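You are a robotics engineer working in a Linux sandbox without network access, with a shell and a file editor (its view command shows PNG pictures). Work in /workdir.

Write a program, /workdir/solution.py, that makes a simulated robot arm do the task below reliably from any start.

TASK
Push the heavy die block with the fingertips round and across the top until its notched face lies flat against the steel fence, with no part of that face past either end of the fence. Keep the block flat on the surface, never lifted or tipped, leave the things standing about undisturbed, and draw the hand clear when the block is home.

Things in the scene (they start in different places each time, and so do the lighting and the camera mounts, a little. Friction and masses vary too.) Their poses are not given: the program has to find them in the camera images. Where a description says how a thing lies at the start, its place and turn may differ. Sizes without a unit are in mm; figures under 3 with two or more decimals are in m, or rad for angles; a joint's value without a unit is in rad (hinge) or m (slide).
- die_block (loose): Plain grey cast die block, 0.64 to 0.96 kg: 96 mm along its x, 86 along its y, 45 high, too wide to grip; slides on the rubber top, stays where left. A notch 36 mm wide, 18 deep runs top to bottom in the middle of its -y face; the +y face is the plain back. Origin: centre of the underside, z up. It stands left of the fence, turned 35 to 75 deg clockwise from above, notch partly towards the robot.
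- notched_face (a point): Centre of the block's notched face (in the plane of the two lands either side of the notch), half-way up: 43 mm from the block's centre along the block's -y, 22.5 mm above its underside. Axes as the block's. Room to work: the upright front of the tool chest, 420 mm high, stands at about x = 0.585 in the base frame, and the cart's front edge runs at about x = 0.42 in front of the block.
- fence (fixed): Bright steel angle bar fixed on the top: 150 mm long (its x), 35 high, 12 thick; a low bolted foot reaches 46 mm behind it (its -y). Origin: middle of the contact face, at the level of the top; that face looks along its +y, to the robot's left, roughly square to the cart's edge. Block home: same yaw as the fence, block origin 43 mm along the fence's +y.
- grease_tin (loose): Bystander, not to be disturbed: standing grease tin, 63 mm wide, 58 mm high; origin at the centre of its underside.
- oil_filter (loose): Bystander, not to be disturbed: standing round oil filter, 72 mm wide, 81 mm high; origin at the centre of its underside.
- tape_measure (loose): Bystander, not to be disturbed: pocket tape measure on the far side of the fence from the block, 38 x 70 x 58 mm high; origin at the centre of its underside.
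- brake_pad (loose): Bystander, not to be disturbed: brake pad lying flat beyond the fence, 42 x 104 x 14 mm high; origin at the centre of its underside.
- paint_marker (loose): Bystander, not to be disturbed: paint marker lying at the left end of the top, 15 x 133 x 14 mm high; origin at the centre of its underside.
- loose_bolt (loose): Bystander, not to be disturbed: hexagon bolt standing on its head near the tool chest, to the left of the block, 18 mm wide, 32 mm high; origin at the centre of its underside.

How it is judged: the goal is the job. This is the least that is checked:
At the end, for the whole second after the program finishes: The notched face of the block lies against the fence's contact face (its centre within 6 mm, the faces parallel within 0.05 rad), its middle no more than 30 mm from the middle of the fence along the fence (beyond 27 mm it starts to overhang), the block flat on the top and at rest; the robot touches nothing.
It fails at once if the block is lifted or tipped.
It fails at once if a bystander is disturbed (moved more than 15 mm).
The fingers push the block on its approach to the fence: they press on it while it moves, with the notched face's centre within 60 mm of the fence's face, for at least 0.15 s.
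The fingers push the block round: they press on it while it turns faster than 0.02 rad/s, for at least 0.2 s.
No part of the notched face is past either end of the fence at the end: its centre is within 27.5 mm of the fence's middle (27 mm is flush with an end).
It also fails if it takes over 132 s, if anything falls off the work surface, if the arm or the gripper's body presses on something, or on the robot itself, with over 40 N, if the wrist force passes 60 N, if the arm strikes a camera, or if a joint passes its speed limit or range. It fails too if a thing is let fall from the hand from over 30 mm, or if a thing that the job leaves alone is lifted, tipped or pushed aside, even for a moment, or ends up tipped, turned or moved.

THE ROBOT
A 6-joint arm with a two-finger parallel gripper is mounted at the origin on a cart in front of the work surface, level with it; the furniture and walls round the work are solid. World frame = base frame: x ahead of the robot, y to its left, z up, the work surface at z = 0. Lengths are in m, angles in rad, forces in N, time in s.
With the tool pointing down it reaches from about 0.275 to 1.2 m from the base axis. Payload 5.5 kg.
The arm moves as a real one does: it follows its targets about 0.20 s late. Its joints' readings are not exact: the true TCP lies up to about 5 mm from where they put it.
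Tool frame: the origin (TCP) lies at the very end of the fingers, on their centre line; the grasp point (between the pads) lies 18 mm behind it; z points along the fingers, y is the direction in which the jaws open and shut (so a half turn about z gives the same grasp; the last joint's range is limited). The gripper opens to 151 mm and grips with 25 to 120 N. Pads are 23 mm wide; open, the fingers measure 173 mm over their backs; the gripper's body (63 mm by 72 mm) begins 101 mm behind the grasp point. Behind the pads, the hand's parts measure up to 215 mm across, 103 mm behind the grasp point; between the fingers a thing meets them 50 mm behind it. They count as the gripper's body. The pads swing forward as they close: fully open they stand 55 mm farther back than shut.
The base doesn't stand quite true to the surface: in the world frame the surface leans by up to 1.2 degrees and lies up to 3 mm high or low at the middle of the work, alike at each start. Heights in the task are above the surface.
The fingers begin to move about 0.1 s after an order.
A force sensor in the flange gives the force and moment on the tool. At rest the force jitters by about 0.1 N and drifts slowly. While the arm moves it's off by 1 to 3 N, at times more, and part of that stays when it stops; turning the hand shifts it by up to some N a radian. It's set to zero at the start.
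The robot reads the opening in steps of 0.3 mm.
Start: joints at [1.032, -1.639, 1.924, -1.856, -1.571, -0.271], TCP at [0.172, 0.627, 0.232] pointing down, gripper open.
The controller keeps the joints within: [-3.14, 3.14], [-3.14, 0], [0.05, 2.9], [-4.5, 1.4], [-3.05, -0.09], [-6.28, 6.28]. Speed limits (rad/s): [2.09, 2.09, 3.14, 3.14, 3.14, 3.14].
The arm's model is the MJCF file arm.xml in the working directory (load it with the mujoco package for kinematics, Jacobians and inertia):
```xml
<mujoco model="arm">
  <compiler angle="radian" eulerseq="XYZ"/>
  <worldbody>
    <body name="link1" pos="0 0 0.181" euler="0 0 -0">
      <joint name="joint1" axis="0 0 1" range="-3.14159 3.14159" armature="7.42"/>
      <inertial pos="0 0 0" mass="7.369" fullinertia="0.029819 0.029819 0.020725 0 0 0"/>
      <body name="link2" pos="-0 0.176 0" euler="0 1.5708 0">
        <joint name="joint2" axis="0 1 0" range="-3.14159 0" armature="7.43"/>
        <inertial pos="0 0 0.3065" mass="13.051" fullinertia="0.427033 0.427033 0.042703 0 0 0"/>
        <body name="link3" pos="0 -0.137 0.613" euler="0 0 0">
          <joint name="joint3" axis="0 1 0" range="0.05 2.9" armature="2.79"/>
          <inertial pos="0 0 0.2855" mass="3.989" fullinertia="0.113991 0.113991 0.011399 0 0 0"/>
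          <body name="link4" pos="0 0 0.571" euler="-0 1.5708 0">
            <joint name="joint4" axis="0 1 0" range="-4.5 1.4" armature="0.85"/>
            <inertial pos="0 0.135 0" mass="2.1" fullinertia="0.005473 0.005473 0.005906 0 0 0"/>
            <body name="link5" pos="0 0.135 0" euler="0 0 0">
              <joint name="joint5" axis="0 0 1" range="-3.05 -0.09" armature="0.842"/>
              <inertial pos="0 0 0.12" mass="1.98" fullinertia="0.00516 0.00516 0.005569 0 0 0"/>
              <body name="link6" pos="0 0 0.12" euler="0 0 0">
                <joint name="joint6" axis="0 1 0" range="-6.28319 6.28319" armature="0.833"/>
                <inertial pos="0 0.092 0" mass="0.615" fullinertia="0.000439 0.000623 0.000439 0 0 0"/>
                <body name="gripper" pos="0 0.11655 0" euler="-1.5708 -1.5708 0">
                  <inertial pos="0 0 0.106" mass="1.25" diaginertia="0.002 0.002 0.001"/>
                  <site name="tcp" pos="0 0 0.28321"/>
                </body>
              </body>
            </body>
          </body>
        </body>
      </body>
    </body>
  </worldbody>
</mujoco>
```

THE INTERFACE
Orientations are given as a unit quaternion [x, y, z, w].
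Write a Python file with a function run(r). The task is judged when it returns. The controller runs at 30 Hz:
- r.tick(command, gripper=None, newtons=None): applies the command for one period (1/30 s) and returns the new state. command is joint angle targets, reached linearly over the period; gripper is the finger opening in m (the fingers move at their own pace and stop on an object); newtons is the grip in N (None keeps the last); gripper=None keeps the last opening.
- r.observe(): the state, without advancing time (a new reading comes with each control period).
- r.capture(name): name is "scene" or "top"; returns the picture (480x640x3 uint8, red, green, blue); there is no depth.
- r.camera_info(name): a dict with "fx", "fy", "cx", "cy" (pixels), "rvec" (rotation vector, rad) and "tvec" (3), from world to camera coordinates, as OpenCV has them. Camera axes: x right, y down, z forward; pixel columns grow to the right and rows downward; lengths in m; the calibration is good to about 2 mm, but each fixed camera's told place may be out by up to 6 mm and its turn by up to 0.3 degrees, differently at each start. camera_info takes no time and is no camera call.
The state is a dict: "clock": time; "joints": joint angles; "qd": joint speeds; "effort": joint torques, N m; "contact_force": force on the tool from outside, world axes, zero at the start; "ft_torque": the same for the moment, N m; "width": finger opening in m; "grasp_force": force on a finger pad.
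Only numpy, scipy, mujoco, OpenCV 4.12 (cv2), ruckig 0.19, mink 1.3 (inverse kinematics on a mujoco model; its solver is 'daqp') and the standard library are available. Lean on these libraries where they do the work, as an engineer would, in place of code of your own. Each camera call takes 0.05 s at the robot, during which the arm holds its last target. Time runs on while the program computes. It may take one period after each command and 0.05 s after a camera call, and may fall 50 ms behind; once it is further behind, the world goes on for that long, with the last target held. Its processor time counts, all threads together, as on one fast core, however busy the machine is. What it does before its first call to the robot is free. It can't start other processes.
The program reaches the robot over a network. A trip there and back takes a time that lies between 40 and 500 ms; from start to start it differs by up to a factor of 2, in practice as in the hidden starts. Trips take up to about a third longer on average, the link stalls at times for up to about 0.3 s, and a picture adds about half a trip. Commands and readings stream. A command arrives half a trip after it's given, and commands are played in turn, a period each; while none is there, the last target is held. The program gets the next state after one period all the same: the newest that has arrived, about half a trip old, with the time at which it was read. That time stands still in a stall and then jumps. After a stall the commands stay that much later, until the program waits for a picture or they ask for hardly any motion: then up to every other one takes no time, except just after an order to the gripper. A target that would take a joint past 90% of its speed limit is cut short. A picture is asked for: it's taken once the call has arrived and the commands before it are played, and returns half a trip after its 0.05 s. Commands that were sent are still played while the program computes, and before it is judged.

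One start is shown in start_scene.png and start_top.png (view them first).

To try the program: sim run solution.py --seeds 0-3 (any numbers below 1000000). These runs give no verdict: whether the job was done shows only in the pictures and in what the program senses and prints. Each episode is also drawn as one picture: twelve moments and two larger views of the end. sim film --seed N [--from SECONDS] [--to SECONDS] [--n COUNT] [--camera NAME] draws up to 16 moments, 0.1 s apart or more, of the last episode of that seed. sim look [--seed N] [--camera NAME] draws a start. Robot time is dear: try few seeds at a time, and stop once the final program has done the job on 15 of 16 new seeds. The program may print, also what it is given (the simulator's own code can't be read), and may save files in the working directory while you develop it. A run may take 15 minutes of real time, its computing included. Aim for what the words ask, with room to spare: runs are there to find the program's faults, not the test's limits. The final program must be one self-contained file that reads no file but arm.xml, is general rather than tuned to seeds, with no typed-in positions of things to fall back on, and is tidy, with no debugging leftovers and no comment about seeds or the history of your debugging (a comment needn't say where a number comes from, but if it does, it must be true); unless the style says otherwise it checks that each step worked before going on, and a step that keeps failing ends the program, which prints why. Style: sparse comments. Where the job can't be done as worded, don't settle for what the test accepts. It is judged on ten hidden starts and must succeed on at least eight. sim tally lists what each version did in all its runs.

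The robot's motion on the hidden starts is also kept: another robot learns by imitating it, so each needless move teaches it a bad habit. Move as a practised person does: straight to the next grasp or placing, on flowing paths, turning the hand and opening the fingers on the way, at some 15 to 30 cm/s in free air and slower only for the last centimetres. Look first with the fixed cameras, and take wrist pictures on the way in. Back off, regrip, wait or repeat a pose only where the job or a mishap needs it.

View /workdir/start_scene.png

View /workdir/start_top.png

```bash
cd /workdir; ls -la; sim --help; sim run --help; sim look --help; sim film --help; nproc; python -c "import matplotlib, PIL"
```

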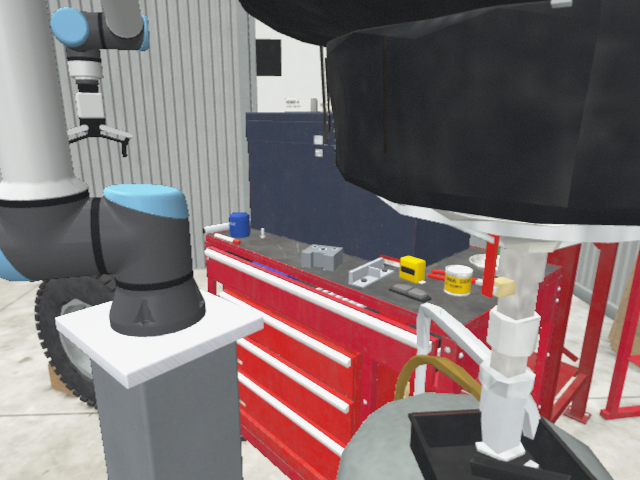

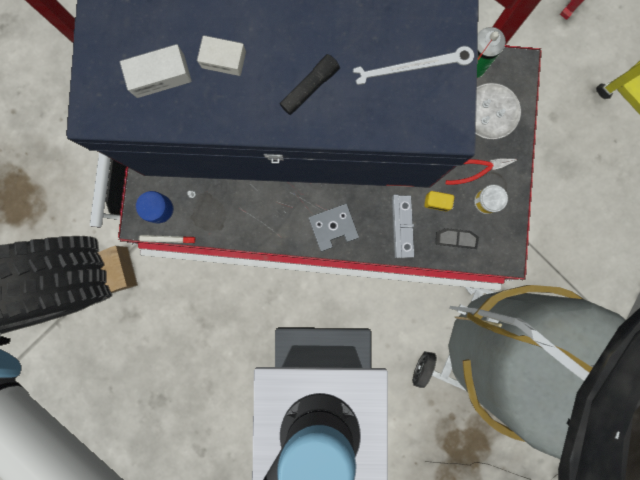

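```text
total 804
drwxr-xr-x  3 agent agent   4096 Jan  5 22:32 .
drwxr-xr-x 23 root  root    4096 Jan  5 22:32 ..
-rw-r--r--  1 agent agent   1917 Jan  1  1970 arm.xml
drwxr-xr-x  2 agent agent   4096 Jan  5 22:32 pics
-rw-r--r--  1 agent agent 448252 Jan  1  1970 start_scene.png
-rw-r--r--  1 agent agent 354995 Jan  1  1970 start_top.png
usage: sim [-h] {run,look,film,tally} ...

positional arguments:
  {run,look,film,tally}

options:
  -h, --help            show this help message and exit
usage: sim run [-h] [--seeds SEEDS] [--film] program

positional arguments:
  program

options:
  -h, --help     show this help message and exit
  --seeds SEEDS
  --film
usage: sim look [-h] [--seed SEED] [--camera CAMERA]

options:
  -h, --help       show this help message and exit
  --seed SEED
  --camera CAMERA
usage: sim film [-h] [--seed SEED] [--from START] [--to STOP] [--n N]
                [--camera CAMERA]

options:
  -h, --help       show this help message and exit
  --seed SEED
  --from START
  --to STOP
  --n N
  --camera CAMERA
4
Traceback (most recent call last):
  File "<string>", line 1, in <module>
    import matplotlib, PIL
ModuleNotFoundError: No module named 'matplotlib'
```

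```bash
cd /workdir; mkdir -p data; cat > grab.py <<'E'
import numpy as np, pickle, hashlib
def run(r):
    d={'s':r.observe()}
    for c in ('top','scene'):
        d[c]=[r.capture(c) for _ in range(3)]; d[c+'_i']=r.camera_info(c)
    h=hashlib.md5(d['top'][0].tobytes()).hexdigest()[:6]
    print(h,d['s'],d['top_i'],d['scene_i'],r.observe()['clock'])
    pickle.dump(d,open(f'data/{h}.pkl','wb'))
E
time sim run grab.py --seeds 0-7; ls data pics; sim look --seed 0
```

```text
seed 0: ran (3.68 s)
  peaks (forces smoothed over 0.04 s; joint_speed as a share of its limit): {'wrist_N': 0.03, 'joint_speed': 0.0}
  printed:
    59d0eb {'clock': 0.0, 'joints': array([ 1.03198178, -1.6387098 ,  1.92423451, -1.85629333, -1.57079918,
           -0.27104712]), 'qd': array([ 0.00058697, -0.00015191, -0.00084015, -0.00053426, -0.00072404,
            0.0002114 ]), 'effort': array([-6.23776635e-01, -3.88174685e+01, -4.74044264e+01, -4.61042391e+00,
           -1.05971019e-03,  1.37333627e-02]), 'contact_force': array([0., 0., 0.]), 'ft_torque': array([-7.73472962e-05, -1.08830117e-03,  6.58324695e-04]), 'grasp_force': 0.0, 'width': 0.15069600000000002} {'fx': 574.3561307542936, 'fy': 574.3561307542936, 'cx': 320.31298810902535, 'cy': 225.4401660467724, 'rvec': array([ 2.203822  , -2.19663364,  0.08218224]), 'tvec': array([0.00993197, 0.5079975 , 1.37012013])} {'fx': 444.11141536039537, 'fy': 444.11141536039537, 'cx': 318.0949533698347, 'cy': 241.7963814643648, 'rvec': array([ 1.72392579, -0.7972369 ,  0.55823639]), 'tvec': array([-0.33359517,  0.15257831,  0.96528119])} 2.2583
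seed 1: ran (4.19 s)
  peaks (forces smoothed over 0.04 s; joint_speed as a share of its limit): {'wrist_N': 0.03, 'joint_speed': 0.0}
  printed:
    fd3ce0 {'clock': 0.0, 'joints': array([ 1.03200372, -1.63868969,  1.92420391, -1.85631517, -1.57079298,
           -0.27098909]), 'qd': array([ 7.77143933e-05,  2.07072070e-04, -7.31536260e-04, -2.58414332e-04,
            6.93042601e-04,  8.53954796e-04]), 'effort': array([-6.16332646e-01, -3.88624822e+01, -4.73874367e+01, -4.60532605e+00,
            3.68732025e-02,  3.19691005e-02]), 'contact_force': array([0., 0., 0.]), 'ft_torque': array([0.01261403, 0.00840887, 0.0047531 ]), 'grasp_force': 0.0, 'width': 0.15069600000000002} {'fx': 574.3561307542936, 'fy': 574.3561307542936, 'cx': 320.31298810902535, 'cy': 225.4401660467724, 'rvec': array([ 2.19373718, -2.23540802,  0.06147865]), 'tvec': array([0.0029133 , 0.4746694 , 1.37737828])} {'fx': 444.11141536039537, 'fy': 444.11141536039537, 'cx': 318.0949533698347, 'cy': 241.7963814643648, 'rvec': array([ 1.73836926, -0.77766743,  0.57978545]), 'tvec': array([-0.33826593,  0.15060186,  0.94163386])} 2.725
seed 2: ran (4.21 s)
  peaks (forces smoothed over 0.04 s; joint_speed as a share of its limit): {'wrist_N': 0.03, 'joint_speed': 0.0}
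  printed:
    a9856b {'clock': 0.0, 'joints': array([ 1.03203325, -1.63868894,  1.92421802, -1.85629537, -1.57081685,
           -0.27097149]), 'qd': array([-1.41195954e-05, -2.52710568e-04,  3.65617944e-04,  3.79362437e-05,
            3.36213987e-04, -3.30095079e-04]), 'effort': array([-6.23653318e-01, -3.88927410e+01, -4.74057679e+01, -4.61110824e+00,
            2.05509082e-03, -2.47246488e-02]), 'contact_force': array([0., 0., 0.]), 'ft_torque': array([-0.00019364,  0.00183254,  0.00138191]), 'grasp_force': 0.0, 'width': 0.15069600000000002} {'fx': 574.3561307542936, 'fy': 574.3561307542936, 'cx': 320.31298810902535, 'cy': 225.4401660467724, 'rvec': array([ 2.16673078, -2.23066895,  0.07410853]), 'tvec': array([0.01354388, 0.49214972, 1.39657658])} {'fx': 444.11141536039537, 'fy': 444.11141536039537, 'cx': 318.0949533698347, 'cy': 241.7963814643648, 'rvec': array([ 1.74673571, -0.77378357,  0.58318196]), 'tvec': array([-0.33940658,  0.14107356,  0.97093667])} 2.7167
seed 3: ran (4.55 s)
  peaks (forces smoothed over 0.04 s; joint_speed as a share of its limit): {'wrist_N': 0.03, 'joint_speed': 0.0}
  printed:
    6926d7 {'clock': 0.0, 'joints': array([ 1.03201197, -1.63869289,  1.92419611, -1.85629787, -1.57076345,
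           -0.27100065]), 'qd': array([-1.35396528e-04,  4.45200938e-04, -2.20903273e-05,  1.84527936e-04,
           -2.55484097e-04, -1.57158149e-04]), 'effort': array([-6.52384087e-01, -3.89435787e+01, -4.74135014e+01, -4.57259643e+00,
            1.82537543e-02, -4.92028887e-03]), 'contact_force': array([0., 0., 0.]), 'ft_torque': array([-0.00993033,  0.00155536,  0.00757014]), 'grasp_force': 0.0, 'width': 0.15069600000000002} {'fx': 574.3561307542936, 'fy': 574.3561307542936, 'cx': 320.31298810902535, 'cy': 225.4401660467724, 'rvec': array([ 2.19318541, -2.22011445,  0.06008011]), 'tvec': array([0.0039742 , 0.4878093 , 1.39743328])} {'fx': 444.11141536039537, 'fy': 444.11141536039537, 'cx': 318.0949533698347, 'cy': 241.7963814643648, 'rvec': array([ 1.75706558, -0.73835701,  0.59015972]), 'tvec': array([-0.32729347,  0.14553107,  0.96176383])} 3.0833
seed 4: ran (5.11 s)
  peaks (forces smoothed over 0.04 s; joint_speed as a share of its limit): {'wrist_N': 0.03, 'joint_speed': 0.0}
  printed:
    fa5e74 {'clock': 0.0, 'joints': array([ 1.03200889, -1.63868877,  1.92421183, -1.85628028, -1.5707884 ,
           -0.27100215]), 'qd': array([ 0.00013823,  0.00025164, -0.00031215, -0.00055648, -0.0004499 ,
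            0.00038657]), 'effort': array([-6.29639866e-01, -3.89193752e+01, -4.74136552e+01, -4.59749535e+00,
           -2.86442038e-02, -1.87822091e-02]), 'contact_force': array([0., 0., 0.]), 'ft_torque': array([ 0.00176156, -0.00329471,  0.01541762]), 'grasp_force': 0.0, 'width': 0.15069600000000002} {'fx': 574.3561307542936, 'fy': 574.3561307542936, 'cx': 320.31298810902535, 'cy': 225.4401660467724, 'rvec': array([ 2.16557336, -2.23521864,  0.09146211]), 'tvec': array([0.00827172, 0.51344342, 1.36039182])} {'fx': 444.11141536039537, 'fy': 444.11141536039537, 'cx': 318.0949533698347, 'cy': 241.7963814643648, 'rvec': array([ 1.76435049, -0.78681527,  0.58258463]), 'tvec': array([-0.33844122,  0.14401717,  0.95034727])} 3.6083
seed 5: ran (4.03 s)
  peaks (forces smoothed over 0.04 s; joint_speed as a share of its limit): {'wrist_N': 0.03, 'joint_speed': 0.0}
  printed:
    d15c17 {'clock': 0.0, 'joints': array([ 1.03201363, -1.63871203,  1.92420612, -1.85633132, -1.57078423,
           -0.27102972]), 'qd': array([ 0.00041882,  0.00085446, -0.00046171, -0.00088504,  0.00011696,
            0.00019982]), 'effort': array([-6.26244406e-01, -3.89822899e+01, -4.74480378e+01, -4.58167362e+00,
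           -3.78574628e-02,  1.59839135e-02]), 'contact_force': array([0., 0., 0.]), 'ft_torque': array([-0.01483777, -0.00521861, -0.00126587]), 'grasp_force': 0.0, 'width': 0.15069600000000002} {'fx': 574.3561307542936, 'fy': 574.3561307542936, 'cx': 320.31298810902535, 'cy': 225.4401660467724, 'rvec': array([ 2.17436198, -2.21738081,  0.09458816]), 'tvec': array([0.00594351, 0.49788143, 1.39050571])} {'fx': 444.11141536039537, 'fy': 444.11141536039537, 'cx': 318.0949533698347, 'cy': 241.7963814643648, 'rvec': array([ 1.71623257, -0.78609587,  0.58343429]), 'tvec': array([-0.32883982,  0.16927648,  0.93830566])} 2.5917
seed 6: ran (4.72 s)
  peaks (forces smoothed over 0.04 s; joint_speed as a share of its limit): {'wrist_N': 0.03, 'joint_speed': 0.0}
  printed:
    4c8498 {'clock': 0.0, 'joints': array([ 1.03197981, -1.63871563,  1.92420533, -1.85630728, -1.57082414,
           -0.27097528]), 'qd': array([-1.79392314e-04,  7.12174227e-04, -4.84297312e-05, -6.14625223e-04,
           -3.45928648e-04,  4.41510766e-04]), 'effort': array([-6.40314150e-01, -3.89229983e+01, -4.74080392e+01, -4.56532639e+00,
            3.49075396e-02,  1.53522125e-02]), 'contact_force': array([0., 0., 0.]), 'ft_torque': array([ 0.00183523, -0.00992967,  0.00684687]), 'grasp_force': 0.0, 'width': 0.15069600000000002} {'fx': 574.3561307542936, 'fy': 574.3561307542936, 'cx': 320.31298810902535, 'cy': 225.4401660467724, 'rvec': array([ 2.22794198, -2.17249794,  0.0710704 ]), 'tvec': array([-0.0226026 ,  0.48510721,  1.39432324])} {'fx': 444.11141536039537, 'fy': 444.11141536039537, 'cx': 318.0949533698347, 'cy': 241.7963814643648, 'rvec': array([ 1.73353846, -0.79188769,  0.56637048]), 'tvec': array([-0.32741164,  0.17762576,  0.94145029])} 3.225
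seed 7: ran (5.12 s)
  peaks (forces smoothed over 0.04 s; joint_speed as a share of its limit): {'wrist_N': 0.03, 'joint_speed': 0.0}
  printed:
    abb09c {'clock': 0.0, 'joints': array([ 1.03198785, -1.63868802,  1.92420065, -1.85633975, -1.57078822,
           -0.27102261]), 'qd': array([-7.49454019e-05,  1.05074194e-04, -6.37718981e-05, -1.61444762e-04,
            5.00626696e-04, -2.14281144e-04]), 'effort': array([-6.30531211e-01, -3.88842957e+01, -4.74358625e+01, -4.53258932e+00,
           -2.42478195e-02, -4.77360887e-02]), 'contact_force': array([0., 0., 0.]), 'ft_torque': array([ 0.01170137, -0.0040786 , -0.01080392]), 'grasp_force': 0.0, 'width': 0.15069600000000002} {'fx': 574.3561307542936, 'fy': 574.3561307542936, 'cx': 320.31298810902535, 'cy': 225.4401660467724, 'rvec': array([-2.20318556,  2.23294578, -0.09144042]), 'tvec': array([-0.01980143,  0.48183941,  1.37054894])} {'fx': 444.11141536039537, 'fy': 444.11141536039537, 'cx': 318.0949533698347, 'cy': 241.7963814643648, 'rvec': array([ 1.70647231, -0.79495271,  0.59241596]), 'tvec': array([-0.34309778,  0.1656687 ,  0.95933473])} 3.625
8 run
data:
4c8498.pkl
59d0eb.pkl
6926d7.pkl
a9856b.pkl
abb09c.pkl
d15c17.pkl
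fa5e74.pkl
fd3ce0.pkl

pics:
picture: /workdir/pics/look_1.png

real	0m15.231s
user	0m0.028s
sys	0m0.010s
```

```bash
cd /workdir; i=0; for h in 59d0eb fd3ce0 a9856b 6926d7 fa5e74 d15c17 4c8498 abb09c; do mv data/$h.pkl data/s$i.pkl; i=$((i+1)); done
cat > v.py <<'E'
import pickle,cv2,numpy as np
T=[];S=[]
for i in range(8):
    d=pickle.load(open(f'data/s{i}.pkl','rb'))
    for c,L,k in(('top',T,4),('scene',S,4)):
        ci=d[c+'_i'];R=cv2.Rodrigues(ci['rvec'])[0]
        p=R@[.5,-.09,0]+ci['tvec'];u=int(ci['fx']*p[0]/p[2]+ci['cx']);v=int(ci['fx']*p[1]/p[2]+ci['cy'])
        print(c,-R.T@ci['tvec'],np.std(d[c][0].astype(float)-d[c][1]))
        L.append(cv2.resize(d[c][0][v-50:v+50,u-95:u+95,::-1],None,fx=k,fy=k,interpolation=cv2.INTER_CUBIC))
for n,L in(('T',T),('S',S)):cv2.imwrite(f'pics/{n}.png',np.vstack([np.hstack(L[i:i+2]) for i in range(0,8,2)]))
E
python v.py
```

View /workdir/pics/T.png

View /workdir/pics/S.png

View /workdir/pics/look_1.png

```text
top [0.42795544 0.03484087 1.39679259] 0.7734947156224151
scene [-0.43173579 -0.84181944  0.41385733] 1.7217829734116845
top [0.42768801 0.0240821  1.39247746] 0.7949136353137701
scene [-0.41554041 -0.8233967   0.41608068] 1.8173048446782396
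top [0.41424769 0.0170068  1.42159438] 0.8002926943776646
scene [-0.43631522 -0.84198589  0.42249899] 1.804611922069882
top [0.42944683 0.0165008  1.4163674 ] 0.7806134837094177
scene [-0.4267213  -0.83024582  0.42648655] 1.911940739813866
top [0.42953785 0.02322612 1.3889983 ] 0.817153648958887
scene [-0.42064738 -0.81861159  0.43746338] 2.0349257126363587
top [0.40323901 0.02328037 1.42066312] 0.8251823012976125
scene [-0.42670259 -0.81375267  0.41585955] 2.254513436630786
top [0.41110165 0.00531066 1.41807771] 0.8029403700327842
scene [-0.41388806 -0.81290011  0.43928126] 1.9874809644847753
top [0.42836625 0.03424067 1.38791053] 0.823552345319373
scene [-0.44494905 -0.83522922  0.41218663] 1.9788582713465477
```

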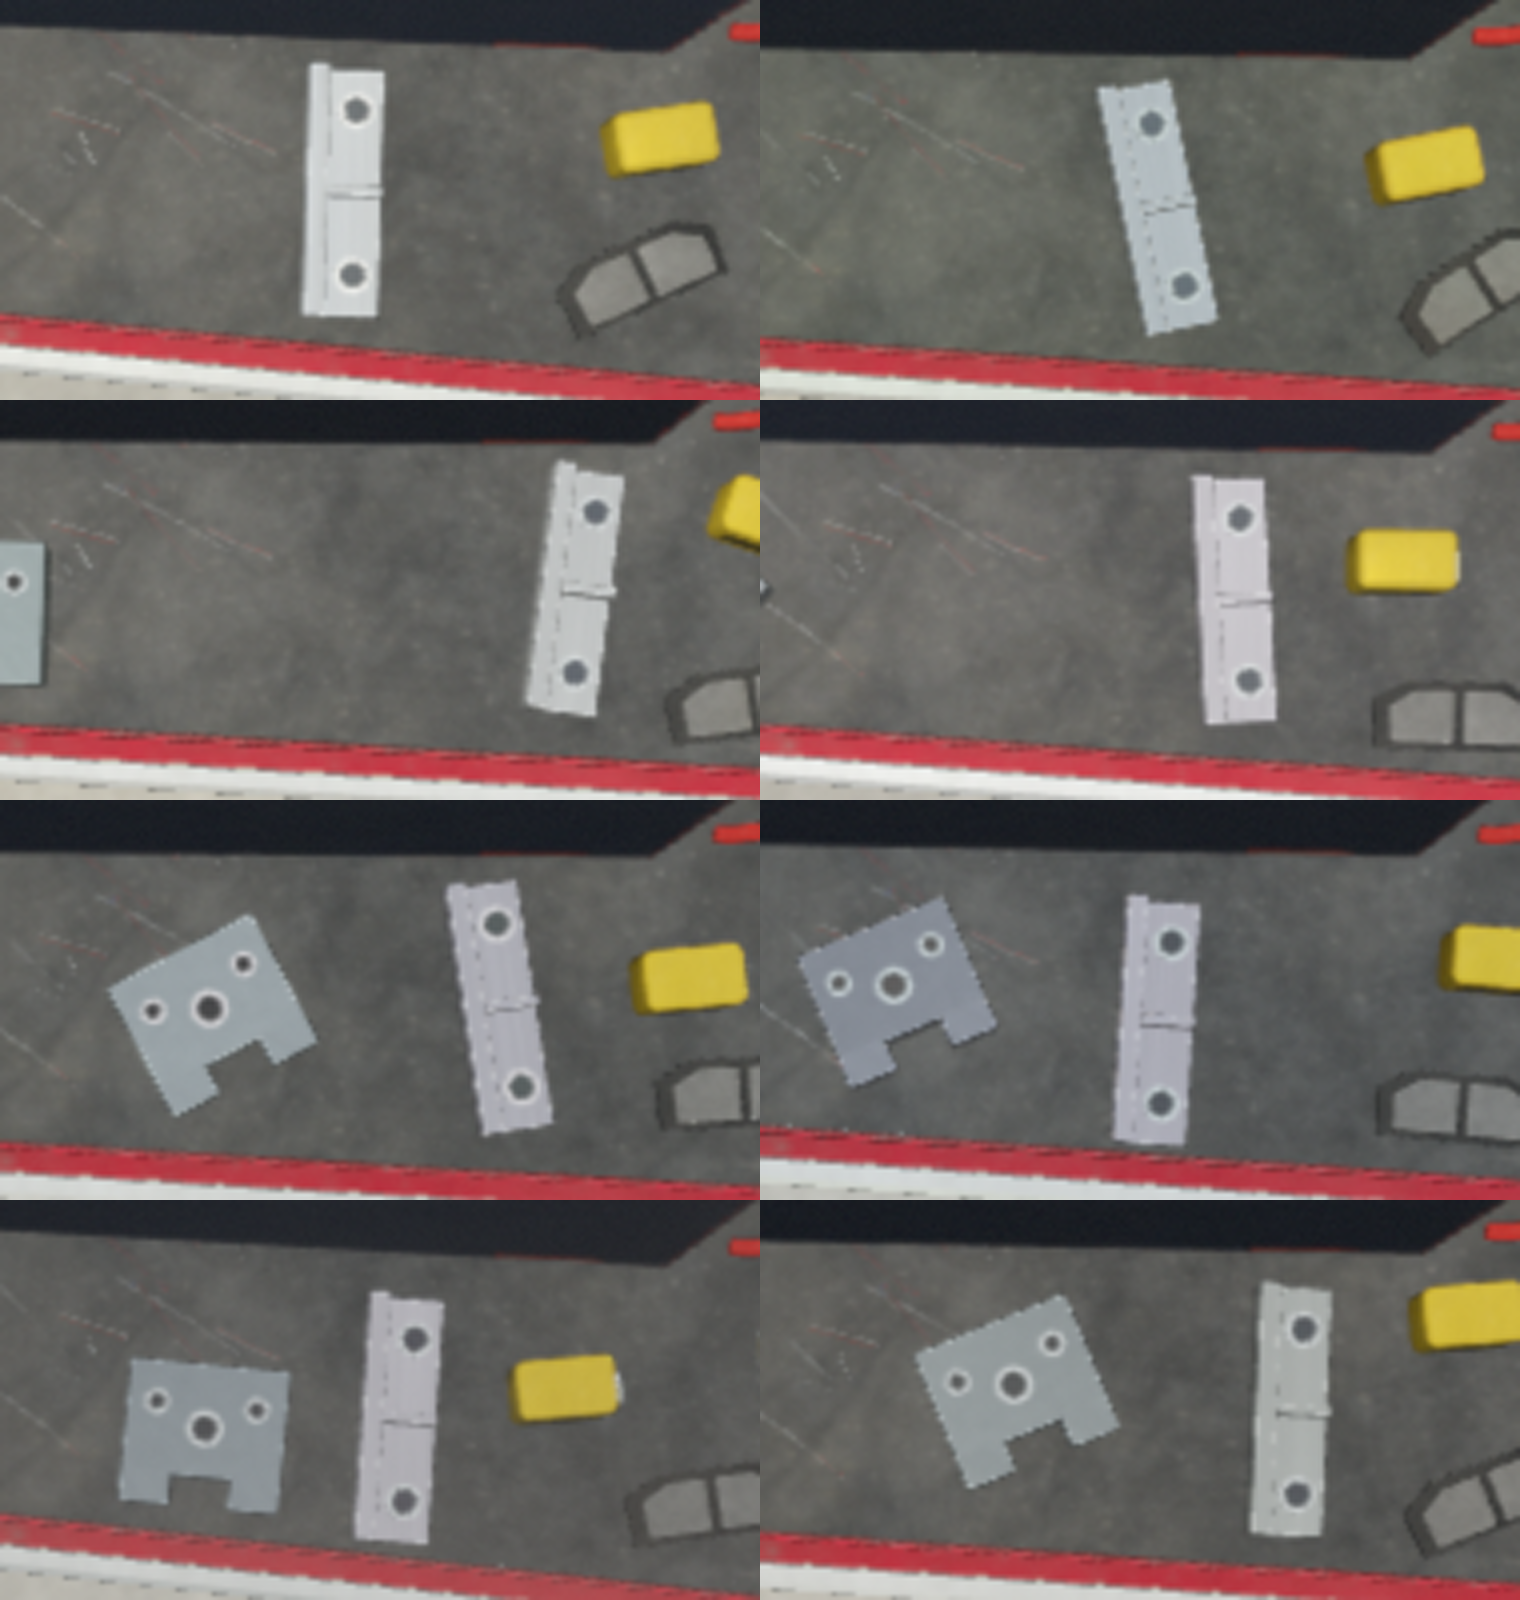

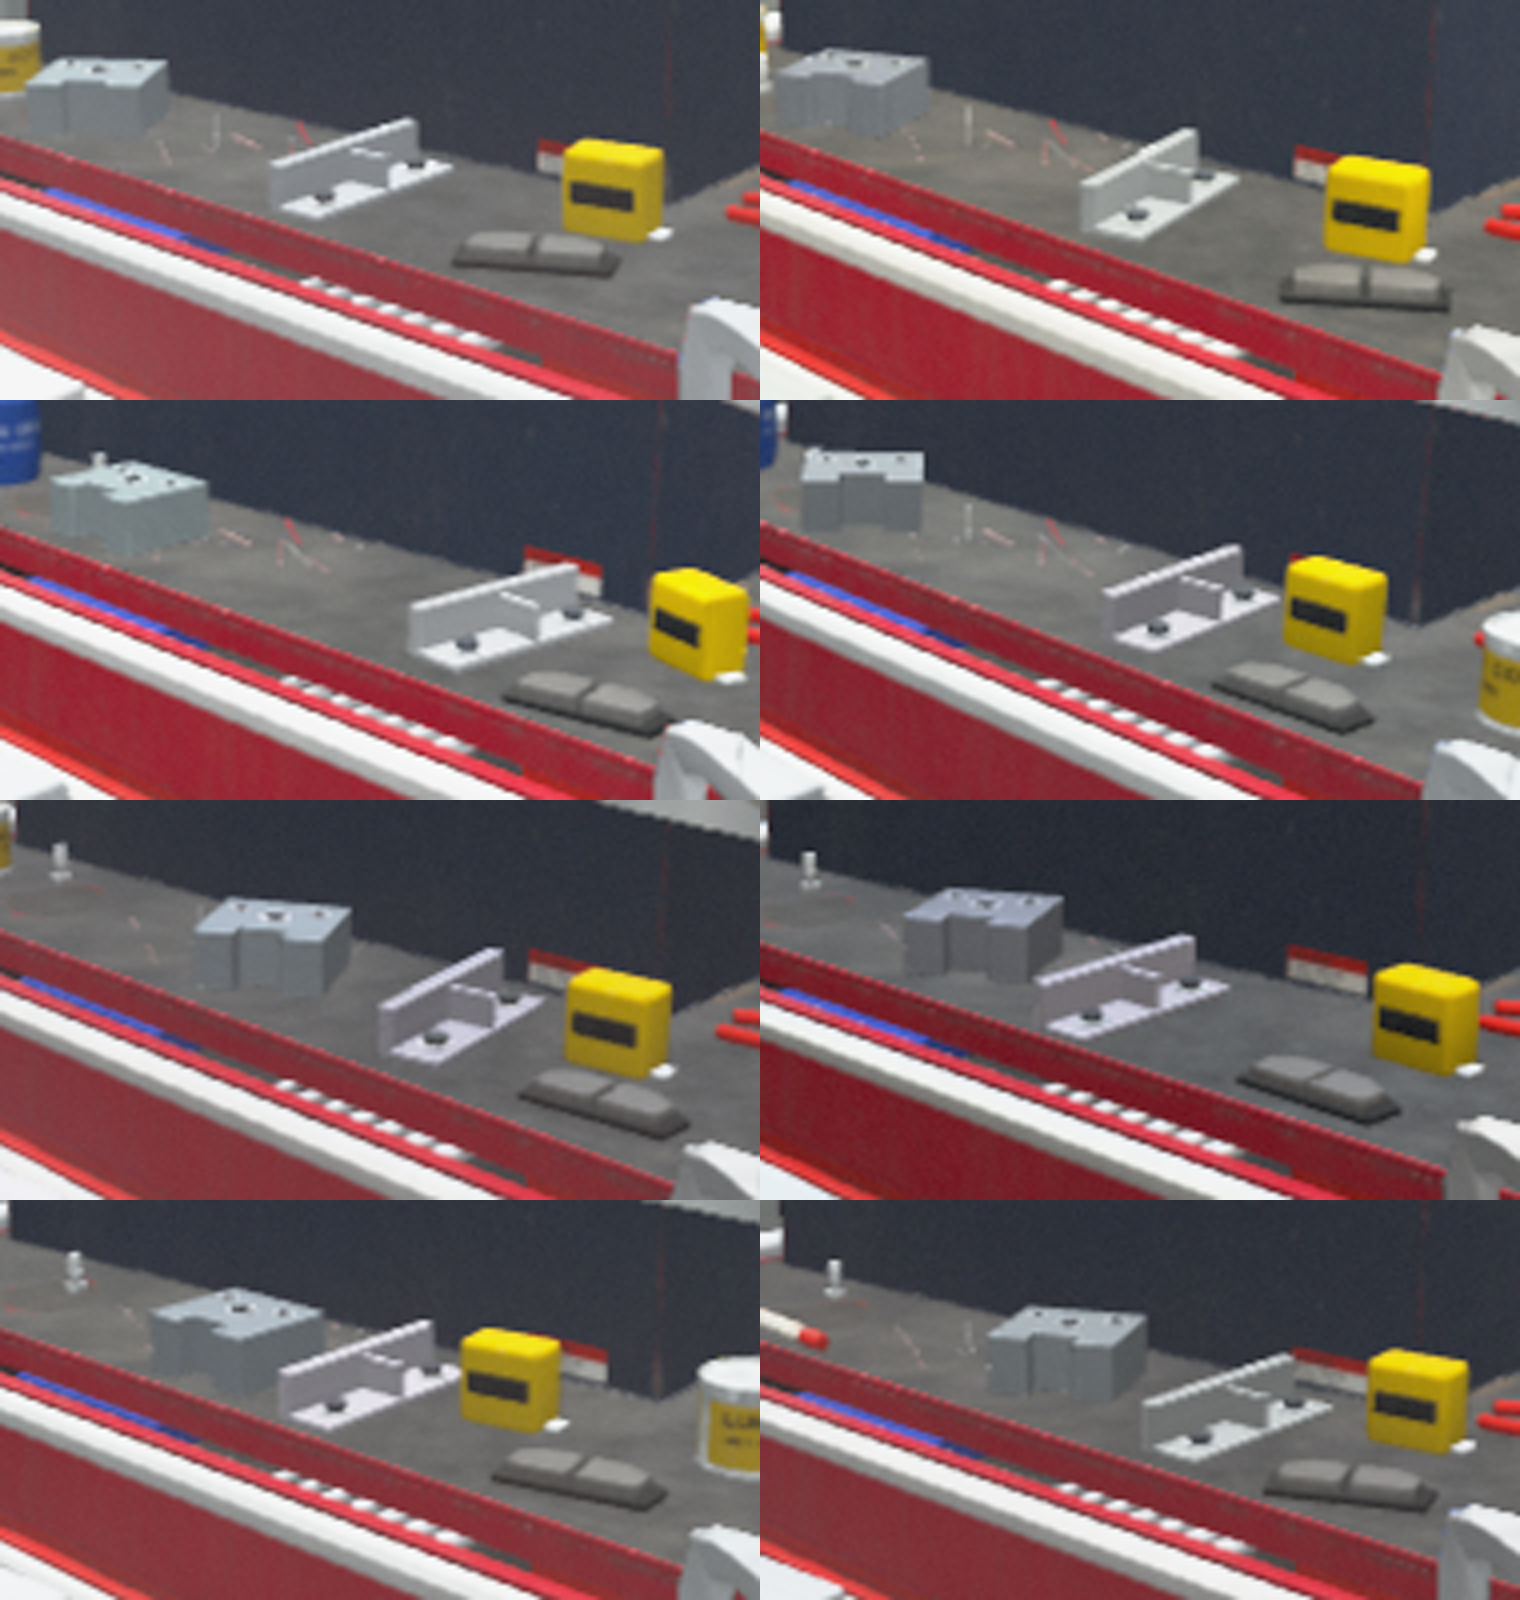

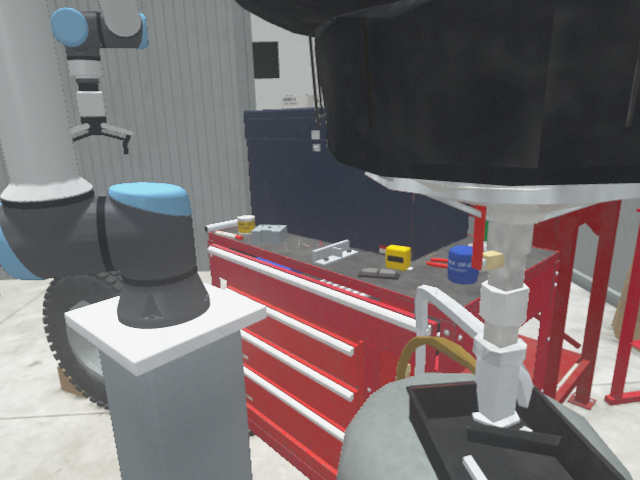

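```bash
cd /workdir; cat > v2.py <<'E'
import pickle,cv2,numpy as np
T=[]
for i in range(8):
    d=pickle.load(open(f'data/s{i}.pkl','rb'))
    ci=d['top_i'];R=cv2.Rodrigues(ci['rvec'])[0]
    X,Y=np.meshgrid(np.arange(.62,.38,-.001),np.arange(.6,-.55,-.001),indexing='ij')
    p=np.stack([X,Y,0*X],-1)@R.T+ci['tvec']
    u=ci['fx']*p[...,0]/p[...,2]+ci['cx'];v=ci['fx']*p[...,1]/p[...,2]+ci['cy']
    im=cv2.remap(d['top'][0][...,::-1],u.astype('f'),v.astype('f'),cv2.INTER_CUBIC)
    for x in(.585,.5,.42):
        for y in np.arange(.6,-.55,-.1): cv2.drawMarker(im,(round((.6-y)*1000),round((.62-x)*1000)),(0,255,0) if abs(y)>.01 else (255,255,0),0,7)
    T.append(im)
cv2.imwrite('pics/T.png',np.vstack(T))
E
python v2.py; sim look --camera xx
```

View /workdir/pics/T.png

```text
refused: cameras: scene, top
```

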